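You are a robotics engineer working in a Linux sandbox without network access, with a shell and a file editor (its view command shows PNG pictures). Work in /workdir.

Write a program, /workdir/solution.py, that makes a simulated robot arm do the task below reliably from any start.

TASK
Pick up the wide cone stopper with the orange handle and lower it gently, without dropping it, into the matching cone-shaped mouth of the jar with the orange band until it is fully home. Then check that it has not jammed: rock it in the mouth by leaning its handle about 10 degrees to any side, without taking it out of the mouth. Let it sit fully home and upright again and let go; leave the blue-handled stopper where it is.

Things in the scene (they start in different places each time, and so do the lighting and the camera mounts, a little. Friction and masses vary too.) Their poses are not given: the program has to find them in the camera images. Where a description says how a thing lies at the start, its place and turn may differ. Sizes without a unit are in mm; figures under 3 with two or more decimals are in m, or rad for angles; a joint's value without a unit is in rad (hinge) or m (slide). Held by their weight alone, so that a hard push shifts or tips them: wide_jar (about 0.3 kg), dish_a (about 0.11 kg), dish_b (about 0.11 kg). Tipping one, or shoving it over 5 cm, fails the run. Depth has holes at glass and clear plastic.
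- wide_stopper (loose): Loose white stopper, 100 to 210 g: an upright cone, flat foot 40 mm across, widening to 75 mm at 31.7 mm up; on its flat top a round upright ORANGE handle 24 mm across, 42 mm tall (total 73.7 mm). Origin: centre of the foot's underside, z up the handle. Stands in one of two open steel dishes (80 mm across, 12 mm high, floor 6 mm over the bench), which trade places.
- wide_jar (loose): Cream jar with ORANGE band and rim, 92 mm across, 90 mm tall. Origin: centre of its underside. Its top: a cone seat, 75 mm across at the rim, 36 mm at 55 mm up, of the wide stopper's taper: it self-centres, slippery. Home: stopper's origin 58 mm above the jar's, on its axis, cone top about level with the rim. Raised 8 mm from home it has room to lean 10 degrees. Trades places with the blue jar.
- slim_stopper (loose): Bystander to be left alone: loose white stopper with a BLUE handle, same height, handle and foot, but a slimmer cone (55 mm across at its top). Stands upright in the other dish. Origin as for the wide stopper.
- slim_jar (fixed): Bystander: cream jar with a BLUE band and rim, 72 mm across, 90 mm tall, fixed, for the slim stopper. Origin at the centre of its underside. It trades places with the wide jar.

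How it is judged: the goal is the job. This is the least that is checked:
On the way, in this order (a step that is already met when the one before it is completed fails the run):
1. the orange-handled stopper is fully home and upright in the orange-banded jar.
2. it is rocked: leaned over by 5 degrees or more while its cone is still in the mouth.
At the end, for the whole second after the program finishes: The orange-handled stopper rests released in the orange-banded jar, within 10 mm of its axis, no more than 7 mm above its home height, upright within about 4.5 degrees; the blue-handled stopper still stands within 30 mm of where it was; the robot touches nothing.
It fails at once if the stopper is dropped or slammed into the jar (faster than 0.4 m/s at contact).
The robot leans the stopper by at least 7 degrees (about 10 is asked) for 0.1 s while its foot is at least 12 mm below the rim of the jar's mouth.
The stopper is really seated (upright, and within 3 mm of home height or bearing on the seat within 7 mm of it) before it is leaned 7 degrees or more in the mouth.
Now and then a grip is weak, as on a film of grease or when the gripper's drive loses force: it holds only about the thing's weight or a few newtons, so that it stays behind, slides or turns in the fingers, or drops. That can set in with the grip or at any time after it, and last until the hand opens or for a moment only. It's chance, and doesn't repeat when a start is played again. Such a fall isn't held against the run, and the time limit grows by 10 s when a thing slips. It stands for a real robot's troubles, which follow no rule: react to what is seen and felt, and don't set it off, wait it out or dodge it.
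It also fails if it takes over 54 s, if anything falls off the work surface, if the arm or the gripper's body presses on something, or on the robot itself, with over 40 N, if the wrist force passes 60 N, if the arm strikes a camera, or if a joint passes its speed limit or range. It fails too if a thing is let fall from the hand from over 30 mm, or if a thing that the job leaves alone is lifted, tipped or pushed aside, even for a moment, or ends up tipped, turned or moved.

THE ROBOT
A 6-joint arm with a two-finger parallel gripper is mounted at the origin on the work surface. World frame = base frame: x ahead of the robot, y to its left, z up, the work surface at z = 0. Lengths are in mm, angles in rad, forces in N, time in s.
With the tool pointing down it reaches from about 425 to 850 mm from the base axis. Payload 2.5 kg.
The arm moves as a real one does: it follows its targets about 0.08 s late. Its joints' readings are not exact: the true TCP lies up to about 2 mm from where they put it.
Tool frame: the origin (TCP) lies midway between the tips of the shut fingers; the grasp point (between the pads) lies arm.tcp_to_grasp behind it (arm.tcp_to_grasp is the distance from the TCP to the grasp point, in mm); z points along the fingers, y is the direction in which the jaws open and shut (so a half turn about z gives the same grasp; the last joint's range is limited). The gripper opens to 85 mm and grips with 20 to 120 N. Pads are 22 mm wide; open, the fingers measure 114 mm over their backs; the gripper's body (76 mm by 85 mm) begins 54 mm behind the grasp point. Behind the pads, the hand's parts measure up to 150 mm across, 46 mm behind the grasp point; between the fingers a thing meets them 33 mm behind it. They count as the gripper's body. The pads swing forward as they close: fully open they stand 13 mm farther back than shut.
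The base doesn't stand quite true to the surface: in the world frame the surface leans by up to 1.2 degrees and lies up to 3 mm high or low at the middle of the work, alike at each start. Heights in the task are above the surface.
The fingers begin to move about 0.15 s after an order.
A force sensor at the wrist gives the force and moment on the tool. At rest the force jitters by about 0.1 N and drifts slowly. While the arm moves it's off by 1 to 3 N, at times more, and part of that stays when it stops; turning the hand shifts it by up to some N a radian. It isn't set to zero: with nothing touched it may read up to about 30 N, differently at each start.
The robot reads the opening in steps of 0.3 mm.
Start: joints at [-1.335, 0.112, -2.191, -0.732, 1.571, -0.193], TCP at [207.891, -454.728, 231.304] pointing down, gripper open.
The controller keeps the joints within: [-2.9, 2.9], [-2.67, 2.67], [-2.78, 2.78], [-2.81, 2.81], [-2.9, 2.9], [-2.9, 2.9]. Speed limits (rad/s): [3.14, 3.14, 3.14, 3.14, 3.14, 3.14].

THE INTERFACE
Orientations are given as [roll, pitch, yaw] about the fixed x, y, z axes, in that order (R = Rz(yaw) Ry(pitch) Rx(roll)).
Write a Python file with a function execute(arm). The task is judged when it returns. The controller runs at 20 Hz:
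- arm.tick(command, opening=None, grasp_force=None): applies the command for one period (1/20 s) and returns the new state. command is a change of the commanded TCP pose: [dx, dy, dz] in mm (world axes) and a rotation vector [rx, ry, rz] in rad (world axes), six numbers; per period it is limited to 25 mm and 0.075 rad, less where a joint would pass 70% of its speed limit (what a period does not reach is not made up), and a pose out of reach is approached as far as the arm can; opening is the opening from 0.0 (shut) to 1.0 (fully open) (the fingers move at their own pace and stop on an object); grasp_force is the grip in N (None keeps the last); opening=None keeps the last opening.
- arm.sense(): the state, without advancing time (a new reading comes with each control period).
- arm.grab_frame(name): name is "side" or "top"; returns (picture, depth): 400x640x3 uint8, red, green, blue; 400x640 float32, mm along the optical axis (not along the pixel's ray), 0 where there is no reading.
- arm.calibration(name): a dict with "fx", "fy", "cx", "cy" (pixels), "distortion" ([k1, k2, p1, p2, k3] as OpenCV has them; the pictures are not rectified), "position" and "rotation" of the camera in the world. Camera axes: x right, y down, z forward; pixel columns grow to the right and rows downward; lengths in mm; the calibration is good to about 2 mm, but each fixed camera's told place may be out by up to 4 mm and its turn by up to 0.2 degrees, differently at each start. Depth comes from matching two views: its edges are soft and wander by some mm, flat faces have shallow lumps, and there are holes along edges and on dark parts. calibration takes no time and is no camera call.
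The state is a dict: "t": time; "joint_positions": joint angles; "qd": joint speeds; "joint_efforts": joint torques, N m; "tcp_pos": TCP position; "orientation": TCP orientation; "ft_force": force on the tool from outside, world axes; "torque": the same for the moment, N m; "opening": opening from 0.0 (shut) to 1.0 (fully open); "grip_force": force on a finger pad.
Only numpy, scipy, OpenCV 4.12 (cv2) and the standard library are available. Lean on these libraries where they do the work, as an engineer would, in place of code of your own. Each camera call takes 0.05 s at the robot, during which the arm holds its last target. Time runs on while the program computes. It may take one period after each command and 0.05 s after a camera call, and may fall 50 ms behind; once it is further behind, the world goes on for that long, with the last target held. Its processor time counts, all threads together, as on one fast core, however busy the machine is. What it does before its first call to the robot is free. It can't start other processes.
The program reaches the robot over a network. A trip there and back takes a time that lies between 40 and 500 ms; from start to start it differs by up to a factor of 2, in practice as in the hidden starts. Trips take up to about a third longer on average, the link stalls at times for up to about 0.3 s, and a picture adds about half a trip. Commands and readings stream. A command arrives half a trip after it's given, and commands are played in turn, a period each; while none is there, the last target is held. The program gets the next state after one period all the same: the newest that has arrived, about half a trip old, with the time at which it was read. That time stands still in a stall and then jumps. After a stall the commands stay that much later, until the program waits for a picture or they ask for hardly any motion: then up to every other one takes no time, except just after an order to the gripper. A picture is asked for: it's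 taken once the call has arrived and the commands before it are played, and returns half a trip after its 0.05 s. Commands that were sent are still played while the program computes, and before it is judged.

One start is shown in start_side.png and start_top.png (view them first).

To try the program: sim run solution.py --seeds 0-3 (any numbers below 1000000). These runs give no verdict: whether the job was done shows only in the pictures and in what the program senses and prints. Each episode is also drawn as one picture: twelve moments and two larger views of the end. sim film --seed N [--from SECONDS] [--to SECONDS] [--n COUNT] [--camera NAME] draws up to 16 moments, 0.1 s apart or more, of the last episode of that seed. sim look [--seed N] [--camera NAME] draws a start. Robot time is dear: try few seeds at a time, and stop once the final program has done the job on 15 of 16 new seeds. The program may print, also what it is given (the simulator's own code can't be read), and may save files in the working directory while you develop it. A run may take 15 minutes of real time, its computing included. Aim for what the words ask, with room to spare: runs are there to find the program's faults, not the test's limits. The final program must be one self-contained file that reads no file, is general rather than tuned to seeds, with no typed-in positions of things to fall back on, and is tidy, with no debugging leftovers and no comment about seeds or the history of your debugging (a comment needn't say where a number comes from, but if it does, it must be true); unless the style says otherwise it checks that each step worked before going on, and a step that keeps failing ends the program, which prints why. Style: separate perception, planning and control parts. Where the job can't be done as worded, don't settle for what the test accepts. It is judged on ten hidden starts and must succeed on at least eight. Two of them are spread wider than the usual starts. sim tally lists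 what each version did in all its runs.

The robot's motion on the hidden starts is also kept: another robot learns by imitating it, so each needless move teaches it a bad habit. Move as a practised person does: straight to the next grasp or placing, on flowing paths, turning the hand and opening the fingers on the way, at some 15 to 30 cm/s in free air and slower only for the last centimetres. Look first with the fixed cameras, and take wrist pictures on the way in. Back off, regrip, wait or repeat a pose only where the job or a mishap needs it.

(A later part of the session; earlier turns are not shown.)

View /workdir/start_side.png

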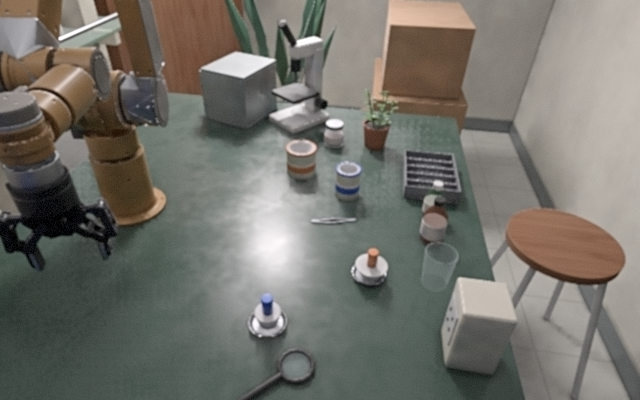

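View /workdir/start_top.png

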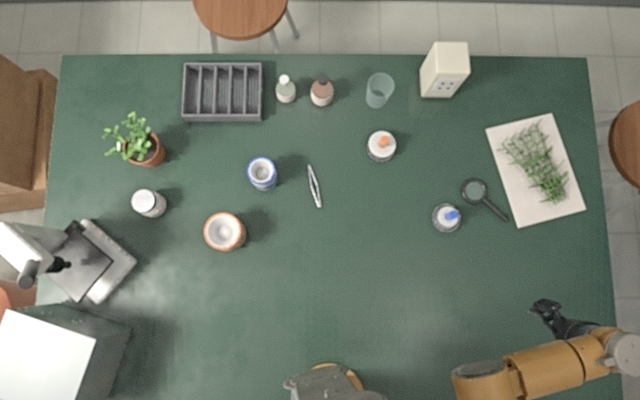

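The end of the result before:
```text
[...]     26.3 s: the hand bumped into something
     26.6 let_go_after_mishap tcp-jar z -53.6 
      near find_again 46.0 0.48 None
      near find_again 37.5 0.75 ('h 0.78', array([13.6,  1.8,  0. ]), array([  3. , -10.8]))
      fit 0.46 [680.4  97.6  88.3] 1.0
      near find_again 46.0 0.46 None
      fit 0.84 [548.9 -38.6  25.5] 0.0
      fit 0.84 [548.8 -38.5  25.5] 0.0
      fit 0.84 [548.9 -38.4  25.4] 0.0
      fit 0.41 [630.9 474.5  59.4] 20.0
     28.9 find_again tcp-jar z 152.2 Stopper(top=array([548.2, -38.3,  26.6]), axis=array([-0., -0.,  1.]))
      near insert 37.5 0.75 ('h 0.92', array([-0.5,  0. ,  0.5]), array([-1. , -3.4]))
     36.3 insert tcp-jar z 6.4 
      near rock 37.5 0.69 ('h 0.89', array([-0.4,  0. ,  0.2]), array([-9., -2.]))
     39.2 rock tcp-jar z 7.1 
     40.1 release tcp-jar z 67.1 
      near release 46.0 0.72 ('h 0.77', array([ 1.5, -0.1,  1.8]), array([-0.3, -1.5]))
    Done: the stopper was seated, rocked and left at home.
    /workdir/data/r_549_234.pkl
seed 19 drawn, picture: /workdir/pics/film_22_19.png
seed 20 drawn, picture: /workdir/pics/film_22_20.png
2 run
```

View /workdir/pics/film_20_18.png

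```bash
cd /workdir; cat > lj.py <<'E'
import pickle,sys,numpy as np
np.set_printoptions(precision=2,suppress=True,linewidth=220)
from scipy.spatial.transform import Rotation as R
D=pickle.load(open(sys.argv[1],'rb')); a,b,k=map(float,sys.argv[2:5])
f0=D['log'][0]['ft_force']
for l in [l for l in D['log'] if a<l['t']<b][::int(k)]:
    print('%5.2f %-8s'%(l['t'],l['tag'][:8]),l['cmd'].round(0),(l['tcp_pos']-l['cmd']).round(0),'rerr %.2f'%(R.from_euler('xyz',l['rot'])*R.from_euler('xyz',l['orientation']).inv()).magnitude(),'q',l['joint_positions'],'F',(l['ft_force']-f0).round(0),'%.0f'%(l['opening']*85))
E
python3 lj.py data/r_428_57.pkl 7.4 11.5 3;  python3 lj.py data/r_428_57.pkl 36.5 45 6; echo; python3 lj.py data/r_549_234.pkl 10.5 27 6; sim film --seed 18 --from 4.3 --to 11.5 --n 16
```

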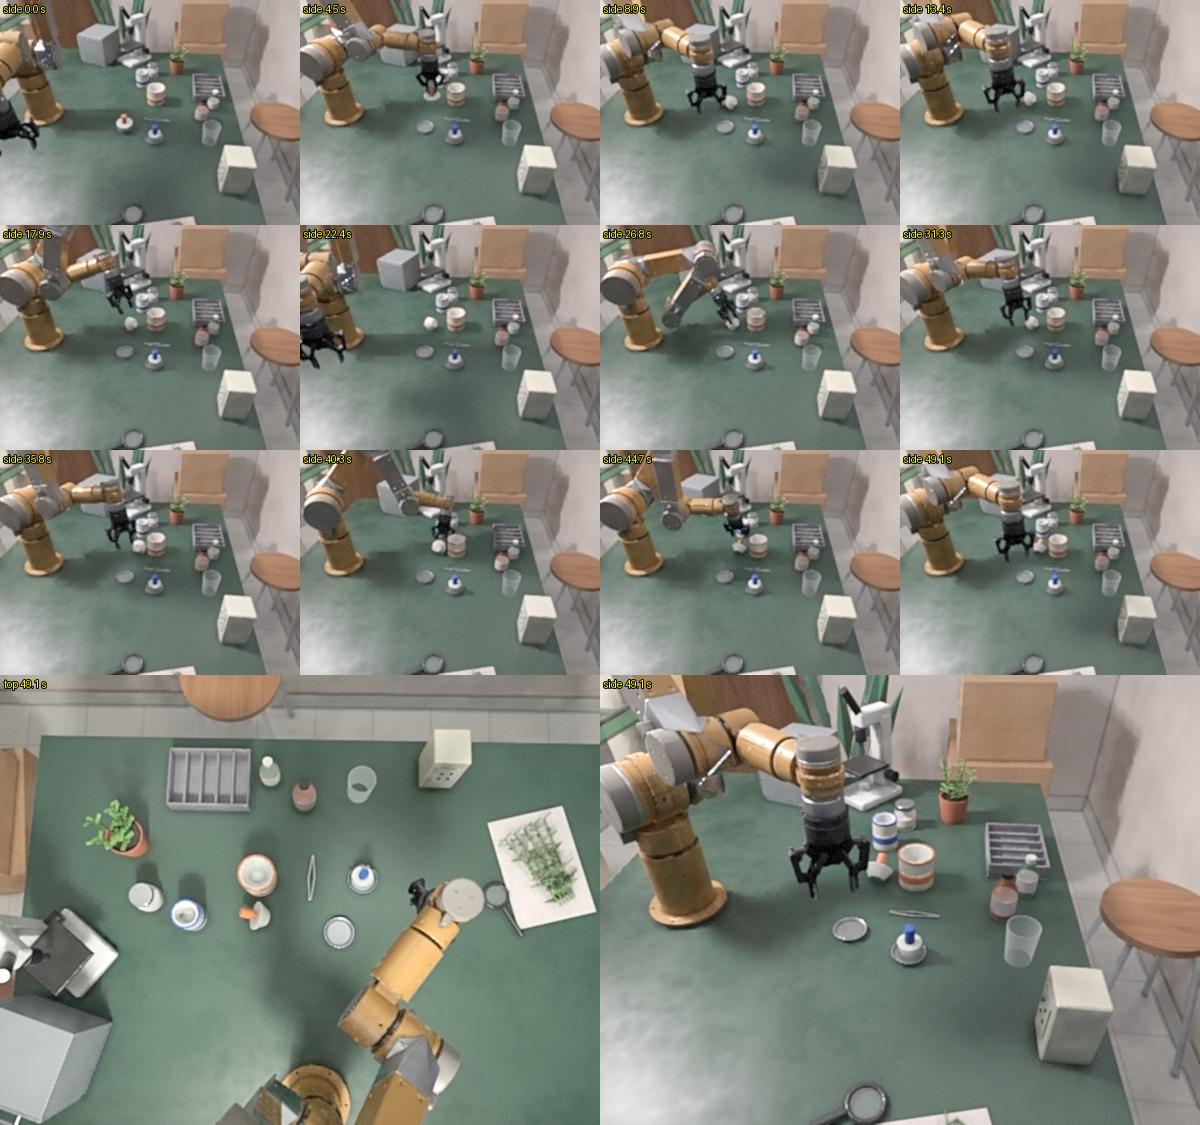

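```text
 7.42 find_aga [ 428. -257.  231.] [ 4. 14.  1.] rerr 0.01 q [-0.71  0.1  -2.21 -0.74  1.57  0.44] F [ 1. -1.  0.] 60
 8.50 turn_up  [ 427. -259.  231.] [ 0. -1.  0.] rerr 0.00 q [-0.74  0.11 -2.19 -0.73  1.57  0.4 ] F [ 0. -0.  1.] 60
 8.65 turn_up  [ 425. -247.  228.] [  2. -12.   3.] rerr 0.00 q [-0.74  0.11 -2.19 -0.73  1.57  0.4 ] F [ 0. -1.  1.] 60
 8.80 turn_up  [ 421. -220.  220.] [  4. -25.   6.] rerr 0.02 q [-0.72  0.1  -2.23 -0.76  1.57  0.42] F [ 1. -1. -0.] 60
 8.94 turn_up  [ 415. -181.  209.] [  6. -38.  11.] rerr 0.07 q [-0.68  0.07 -2.31 -0.83  1.57  0.43] F [ 1. -1.  1.] 60
 9.10 turn_up  [ 408. -140.  197.] [  6. -37.  11.] rerr 0.10 q [-0.62  0.05 -2.45 -0.99  1.57  0.43] F [-0.  1.  1.] 60
 9.25 turn_up  [402. -99. 185.] [  9. -44.  15.] rerr 0.14 q [-0.56  0.06 -2.56 -1.18  1.57  0.41] F [0. 1. 1.] 60
 9.39 turn_up  [396. -58. 174.] [  9. -46.  16.] rerr 0.17 q [-0.48  0.15 -2.7  -1.46  1.57  0.38] F [-1. -0. -1.] 60
 9.55 turn_up  [389. -17. 162.] [ 20. -50.  18.] rerr 0.18 q [-0.39  0.32 -2.77 -1.78  1.56  0.35] F [-1. -0.  0.] 60
 9.70 turn_up  [383.  24. 150.] [ 46. -51.  22.] rerr 0.18 q [-0.27  0.55 -2.77 -2.08  1.53  0.33] F [ 2. -1.  0.] 60
 9.84 turn_up  [377.  65. 138.] [ 58. -53.  21.] rerr 0.18 q [-0.16  0.79 -2.77 -2.39  1.51  0.31] F [1. 0. 0.] 60
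 9.99 turn_up  [371. 101. 120.] [ 58. -48.  25.] rerr 0.14 q [-0.05  1.04 -2.76 -2.68  1.47  0.29] F [1. 0. 0.] 60
10.15 turn_up  [369. 116.  98.] [ 57. -22.  28.] rerr 0.09 q [ 0.07  1.19 -2.7  -2.81  1.43  0.31] F [-0.  1.  1.] 60
10.30 turn_up  [374. 116.  68.] [57. -1. 41.] rerr 0.06 q [ 0.13  1.25 -2.63 -2.81  1.4   0.31] F [-0.  1.  0.] 60
10.44 turn_up  [386. 114.  40.] [55.  3. 44.] rerr 0.05 q [ 0.14  1.33 -2.54 -2.81  1.4   0.3 ] F [ 0. -0.  1.] 60
10.60 turn_up  [394. 113.  27.] [61.  0. 30.] rerr 0.05 q [ 0.13  1.4  -2.44 -2.8   1.39  0.29] F [-2. -5. 23.] 60
10.74 turn_up  [386. 114.  40.] [76. -0.  2.] rerr 0.04 q [ 0.12  1.43 -2.39 -2.77  1.41  0.28] F [ 1. -1. -5.] 60
10.90 turn_up  [374. 116.  68.] [ 79.  -1. -17.] rerr 0.05 q [ 0.13  1.41 -2.43 -2.78  1.41  0.29] F [ 1. -0. -0.] 60
11.21 find_aga [450. 115.  61.] [-8.  2. 19.] rerr 0.00 q [ 0.14  1.34 -2.53 -2.81  1.4   0.3 ] F [ 0. -0.  0.] 60
11.36 find_aga [450. 115.  79.] [-9.  2.  4.] rerr 0.00 q [ 0.14  1.33 -2.54 -2.81  1.4   0.3 ] F [ 0. -1. -1.] 60
37.42 turn_up  [ 451. -216.  231.] [ 0.  2. -1.] rerr 0.01 q [-0.63  0.11 -2.2  -0.75  1.57  0.5 ] F [0. 0. 0.] 60
37.73 turn_up  [ 453. -175.  221.] [ -1. -22.   4.] rerr 0.02 q [-0.61  0.11 -2.23 -0.77  1.57  0.53] F [-0. -1. -0.] 60
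38.02 turn_up  [457. -93. 201.] [ -1. -34.   9.] rerr 0.07 q [-0.45  0.1  -2.34 -0.91  1.53  0.73] F [1. 0. 1.] 60
38.32 turn_up  [462.  -9. 181.] [ -1. -36.   9.] rerr 0.10 q [-0.23  0.17 -2.41 -1.06  1.41  1.07] F [-0.  0. -0.] 60
38.62 turn_up  [466.  75. 161.] [ -2. -33.   8.] rerr 0.10 q [ 0.04  0.26 -2.36 -1.04  1.26  1.49] F [-0. -1. -1.] 60
38.92 turn_up  [471. 159. 140.] [ -2. -33.   8.] rerr 0.08 q [ 0.26  0.37 -2.18 -0.81  1.15  1.89] F [ 1. -1. -0.] 60
39.23 turn_up  [474. 213. 101.] [-1. -9. 19.] rerr 0.03 q [ 0.42  0.51 -1.95 -0.59  1.12  2.19] F [1. 2. 0.] 60
39.52 turn_up  [472. 198.  43.] [ 2. 16. 23.] rerr 0.01 q [ 0.44  0.66 -1.93 -0.67  1.11  2.25] F [2. 1. 1.] 60
39.82 turn_up  [470. 184.  19.] [ 0. 11.  7.] rerr 0.01 q [ 0.41  0.75 -1.98 -0.83  1.1   2.23] F [0. 1. 0.] 60
40.12 turn_up  [469. 183.  16.] [-1.  4. -2.] rerr 0.01 q [ 0.4   0.78 -2.   -0.88  1.1   2.21] F [ 0.  1. -0.] 60
40.42 turn_up  [469. 183.  16.] [ 0.  3. -1.] rerr 0.01 q [ 0.4   0.78 -2.   -0.88  1.09  2.21] F [ 0.  0. -0.] 27
40.72 turn_up  [469. 182.  27.] [  0.   3. -11.] rerr 0.01 q [ 0.4   0.78 -2.   -0.88  1.09  2.21] F [ 1. -0. -2.] 22
41.02 turn_up  [469. 182.  38.] [ 1.  4. -0.] rerr 0.01 q [ 0.4   0.72 -2.   -0.83  1.09  2.21] F [ 0.  0. -0.] 22
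41.33 turn_up  [469. 184.  40.] [-1.  2. -3.] rerr 0.07 q [ 0.39  0.71 -2.03 -0.88  1.12  2.19] F [ 1.  0. -1.] 22
41.62 turn_up  [470. 186.  44.] [-0.  2. -4.] rerr 0.10 q [ 0.34  0.7  -2.13 -1.08  1.25  2.1 ] F [ 1. -0. -1.] 22
41.92 turn_up  [470. 187.  50.] [ 1.  2. -2.] rerr 0.12 q [ 0.25  0.7  -2.25 -1.33  1.44  1.99] F [ 0.  0. -1.] 22
42.22 turn_up  [470. 188.  56.] [ 1.  3. -2.] rerr 0.11 q [ 0.15  0.74 -2.34 -1.55  1.66  1.89] F [ 1. -0. -0.] 22
42.52 turn_up  [470. 187.  60.] [ 2.  2. -1.] rerr 0.07 q [ 0.06  0.79 -2.4  -1.71  1.85  1.8 ] F [ 1. -0. -0.] 22
42.83 turn_up  [470. 187.  61.] [ 1.  2. -0.] rerr 0.02 q [ 0.01  0.82 -2.42 -1.77  1.95  1.76] F [ 0. -0. -1.] 22
43.12 turn_up  [470. 187.  58.] [1. 3. 2.] rerr 0.01 q [ 0.01  0.83 -2.43 -1.77  1.95  1.76] F [ 0.  0. -1.] 22
43.42 turn_up  [470. 187.  51.] [-0.  3.  0.] rerr 0.01 q [ 0.01  0.86 -2.42 -1.8   1.95  1.76] F [ 1. -0. -1.] 22
43.73 turn_up  [470. 187.  49.] [1. 3. 1.] rerr 0.01 q [ 0.02  0.87 -2.42 -1.81  1.96  1.76] F [-1.  0.  4.] 22
44.02 release  [470. 187.  49.] [1. 4. 1.] rerr 0.01 q [ 0.02  0.88 -2.41 -1.82  1.96  1.76] F [-2.  1.  8.] 22
44.33 release  [469. 186.  52.] [ 1.  5. -4.] rerr 0.01 q [ 0.02  0.88 -2.41 -1.82  1.96  1.76] F [0. 0. 1.] 56
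44.62 release  [466. 169.  91.] [  1.  12. -23.] rerr 0.01 q [-0.    0.78 -2.45 -1.74  1.95  1.74] F [ 0.  0. -1.] 60

10.53 find_aga [ 283. -411.  230.] [ 20.  35. -14.] rerr 0.07 q [-1.12  0.1  -2.25 -0.75  1.63  0.05] F [ 0. -1. -1.] 60
11.65 turn_up  [ 288. -402.  227.] [ 8. 10. -5.] rerr 0.05 q [-1.14  0.11 -2.22 -0.73  1.62  0.02] F [-1. -0.  1.] 60
11.95 turn_up  [ 322. -348.  208.] [-1. -4. -1.] rerr 0.05 q [-1.07  0.1  -2.28 -0.78  1.63  0.15] F [-1.  1.  0.] 60
12.25 turn_up  [ 360. -286.  186.] [-1. -4.  0.] rerr 0.09 q [-0.96  0.12 -2.34 -0.82  1.72  0.46] F [1. 0. 1.] 60
12.55 turn_up  [ 399. -224.  164.] [-1. -5.  1.] rerr 0.11 q [-0.88  0.18 -2.41 -0.94  1.85  0.85] F [-0.  1. -0.] 60
12.85 turn_up  [ 438. -162.  142.] [-0. -6.  1.] rerr 0.09 q [-0.78  0.34 -2.51 -1.27  1.99  1.28] F [-0. -0. -1.] 60
13.15 turn_up  [ 473. -104.  116.] [ 3. -2.  3.] rerr 0.05 q [-0.66  0.65 -2.56 -1.76  2.07  1.69] F [ 1. -0.  0.] 60
13.45 turn_up  [485. -89.  77.] [10. 15. 10.] rerr 0.05 q [-0.58  0.9  -2.52 -2.04  2.08  1.88] F [-0. -1.  1.] 60
13.75 turn_up  [498. -77.  43.] [11. 16. -2.] rerr 0.06 q [-0.54  1.11 -2.42 -2.17  2.08  1.93] F [ 0. -0. -0.] 60
14.05 turn_up  [502. -74.  33.] [14. 20. -9.] rerr 0.06 q [-0.52  1.18 -2.37 -2.2   2.07  1.96] F [ 1. -0. -0.] 60
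14.35 turn_up  [502. -74.  33.] [14. 20. -9.] rerr 0.06 q [-0.52  1.18 -2.37 -2.21  2.07  1.96] F [ 0. -0.  0.] 38
14.65 turn_up  [502. -74.  37.] [ 14.  20. -13.] rerr 0.06 q [-0.52  1.18 -2.37 -2.21  2.07  1.96] F [ 1. -0. -1.] 23
14.95 turn_up  [501. -74.  55.] [ 14.  20. -15.] rerr 0.06 q [-0.52  1.12 -2.4  -2.18  2.07  1.96] F [ 1. -1. -1.] 23
15.25 turn_up  [502. -74.  56.] [ 13.  19. -11.] rerr 0.08 q [-0.51  1.09 -2.41 -2.15  2.06  1.96] F [ 0. -1. -2.] 23
15.55 turn_up  [503. -72.  59.] [ 12.  19. -12.] rerr 0.13 q [-0.45  0.98 -2.41 -2.01  1.93  2.  ] F [ 0. -0. -2.] 23
15.85 turn_up  [506. -70.  63.] [ 11.  19. -12.] rerr 0.16 q [-0.35  0.83 -2.35 -1.73  1.72  2.07] F [ 0. -0. -1.] 23
16.15 turn_up  [509. -67.  66.] [ 10.  19. -11.] rerr 0.15 q [-0.24  0.71 -2.24 -1.37  1.49  2.17] F [ 1.  0. -2.] 23
16.45 turn_up  [511. -64.  67.] [  9.  20. -11.] rerr 0.12 q [-0.15  0.67 -2.09 -1.03  1.3   2.27] F [ 1. -0. -1.] 23
16.75 turn_up  [512. -63.  67.] [ 11.  21. -10.] rerr 0.06 q [-0.1   0.67 -1.97 -0.8   1.2   2.34] F [ 1.  0. -2.] 23
17.05 turn_up  [512. -63.  67.] [12. 20. -9.] rerr 0.05 q [-0.1   0.67 -1.95 -0.77  1.19  2.35] F [ 0. -0. -1.] 23
17.34 turn_up  [513. -63.  59.] [13. 20. -5.] rerr 0.05 q [-0.1   0.68 -1.95 -0.77  1.19  2.35] F [ 1. -0. -1.] 23
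17.65 turn_up  [513. -63.  56.] [13. 20. -8.] rerr 0.06 q [-0.1   0.7  -1.95 -0.79  1.19  2.35] F [ 1.  0. -1.] 23
17.95 turn_up  [513. -63.  53.] [14. 20. -8.] rerr 0.06 q [-0.1   0.71 -1.95 -0.8   1.19  2.35] F [ 1.  0. -1.] 23
18.25 turn_up  [513. -63.  51.] [14. 20. -8.] rerr 0.06 q [-0.1   0.71 -1.95 -0.81  1.19  2.35] F [ 1. -0. -1.] 23
18.55 turn_up  [513. -63.  48.] [14. 20. -8.] rerr 0.06 q [-0.1   0.72 -1.95 -0.81  1.19  2.35] F [ 1.  0. -0.] 23
18.85 release  [513. -63.  47.] [15. 19. -7.] rerr 0.06 q [-0.1   0.73 -1.95 -0.82  1.18  2.35] F [-2. -0.  9.] 23
19.15 release  [513. -63.  47.] [15. 20. -8.] rerr 0.06 q [-0.1   0.73 -1.95 -0.82  1.18  2.35] F [1. 0. 0.] 40
19.45 release  [523. -53.  74.] [  3.  13. -31.] rerr 0.05 q [-0.09  0.71 -1.94 -0.79  1.19  2.36] F [-0.  0. -1.] 60
19.75 release  [533. -44. 100.] [ 12.  18. -15.] rerr 0.06 q [-0.07  0.63 -1.86 -0.63  1.19  2.39] F [1. 0. 0.] 60
20.20 find_aga [529. -50. 129.] [ 16.  26. -28.] rerr 0.05 q [-0.06  0.6  -1.85 -0.57  1.2   2.39] F [ 1.  0. -2.] 60
20.50 find_aga [498. -99. 163.] [ 29.  43. -15.] rerr 0.08 q [-0.12  0.46 -1.91 -0.53  1.18  2.31] F [ 1.  0. -0.] 60
20.80 find_aga [ 461. -158.  177.] [ 29.  43. -13.] rerr 0.12 q [-0.25  0.35 -2.12 -0.75  1.19  2.  ] F [ 2.  0. -1.] 60
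21.10 find_aga [ 425. -216.  191.] [ 29.  42. -12.] rerr 0.15 q [-0.42  0.27 -2.3  -1.    1.28  1.51] F [ 1. -0.  1.] 60
21.40 find_aga [ 388. -274.  205.] [ 29.  42. -12.] rerr 0.14 q [-0.64  0.2  -2.38 -1.08  1.43  0.96] F [-0. -1. -0.] 60
21.70 find_aga [ 352. -332.  219.] [ 28.  42. -12.] rerr 0.11 q [-0.85  0.12 -2.35 -0.95  1.56  0.48] F [ 0.  0. -1.] 60
22.00 find_aga [ 322. -380.  230.] [ 22.  33. -10.] rerr 0.06 q [-1.01  0.1  -2.25 -0.78  1.61  0.17] F [-1. -2.  1.] 60
23.01 pick     [ 322. -380.  229.] [10. 14. -7.] rerr 0.06 q [-1.05  0.11 -2.22 -0.74  1.62  0.11] F [-0. -0. -0.] 60
23.31 pick     [ 354. -330.  213.] [-2. -5. -1.] rerr 0.05 q [-0.98  0.12 -2.26 -0.79  1.62  0.19] F [-0. -1. -0.] 60
23.61 pick     [ 399. -261.  189.] [-3. -7.  0.] rerr 0.05 q [-0.83  0.16 -2.3  -0.85  1.65  0.42] F [0. 0. 0.] 60
23.91 pick     [ 444. -191.  166.] [-4. -6. -1.] rerr 0.05 q [-0.68  0.23 -2.3  -0.9   1.7   0.69] F [ 0. -0. -1.] 60
24.21 pick     [ 489. -122.  143.] [-4. -6. -1.] rerr 0.04 q [-0.54  0.35 -2.27 -0.98  1.76  0.97] F [ 1. -0. -1.] 60
24.51 pick     [527. -63. 119.] [ 2.  3. -1.] rerr 0.05 q [-0.4   0.49 -2.22 -1.08  1.81  1.2 ] F [ 0.  1. -1.] 60
24.81 pick     [533. -50.  86.] [14. 18.  8.] rerr 0.05 q [-0.34  0.59 -2.18 -1.17  1.82  1.28] F [-0. -0.  1.] 60
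25.11 pick     [533. -42.  50.] [12. 18. -2.] rerr 0.05 q [-0.33  0.74 -2.18 -1.32  1.82  1.3 ] F [ 0.  0. -1.] 60
25.41 pick     [533. -40.  39.] [14. 20. -9.] rerr 0.06 q [-0.32  0.81 -2.17 -1.39  1.82  1.31] F [0. 0. 2.] 60
25.71 pick     [533. -40.  39.] [15. 20. -7.] rerr 0.06 q [-0.32  0.81 -2.17 -1.39  1.83  1.31] F [-5.  0. 17.] 38
26.01 carry    [533. -40.  42.] [ 17.  20. -10.] rerr 0.06 q [-0.32  0.81 -2.17 -1.39  1.83  1.31] F [-1. -0. 14.] 23
26.31 let_go_a [533. -40.  40.] [15. 19. -2.] rerr 0.06 q [-0.32  0.79 -2.18 -1.37  1.82  1.31] F [ 1. -1.  0.] 23
26.72 find_aga [548. -20.  33.] [-1.  0. -2.] rerr 0.00 q [-0.32  0.81 -2.17 -1.39  1.82  1.31] F [ 1. -0.  1.] 59
picture: /workdir/pics/part_1_18.png
```

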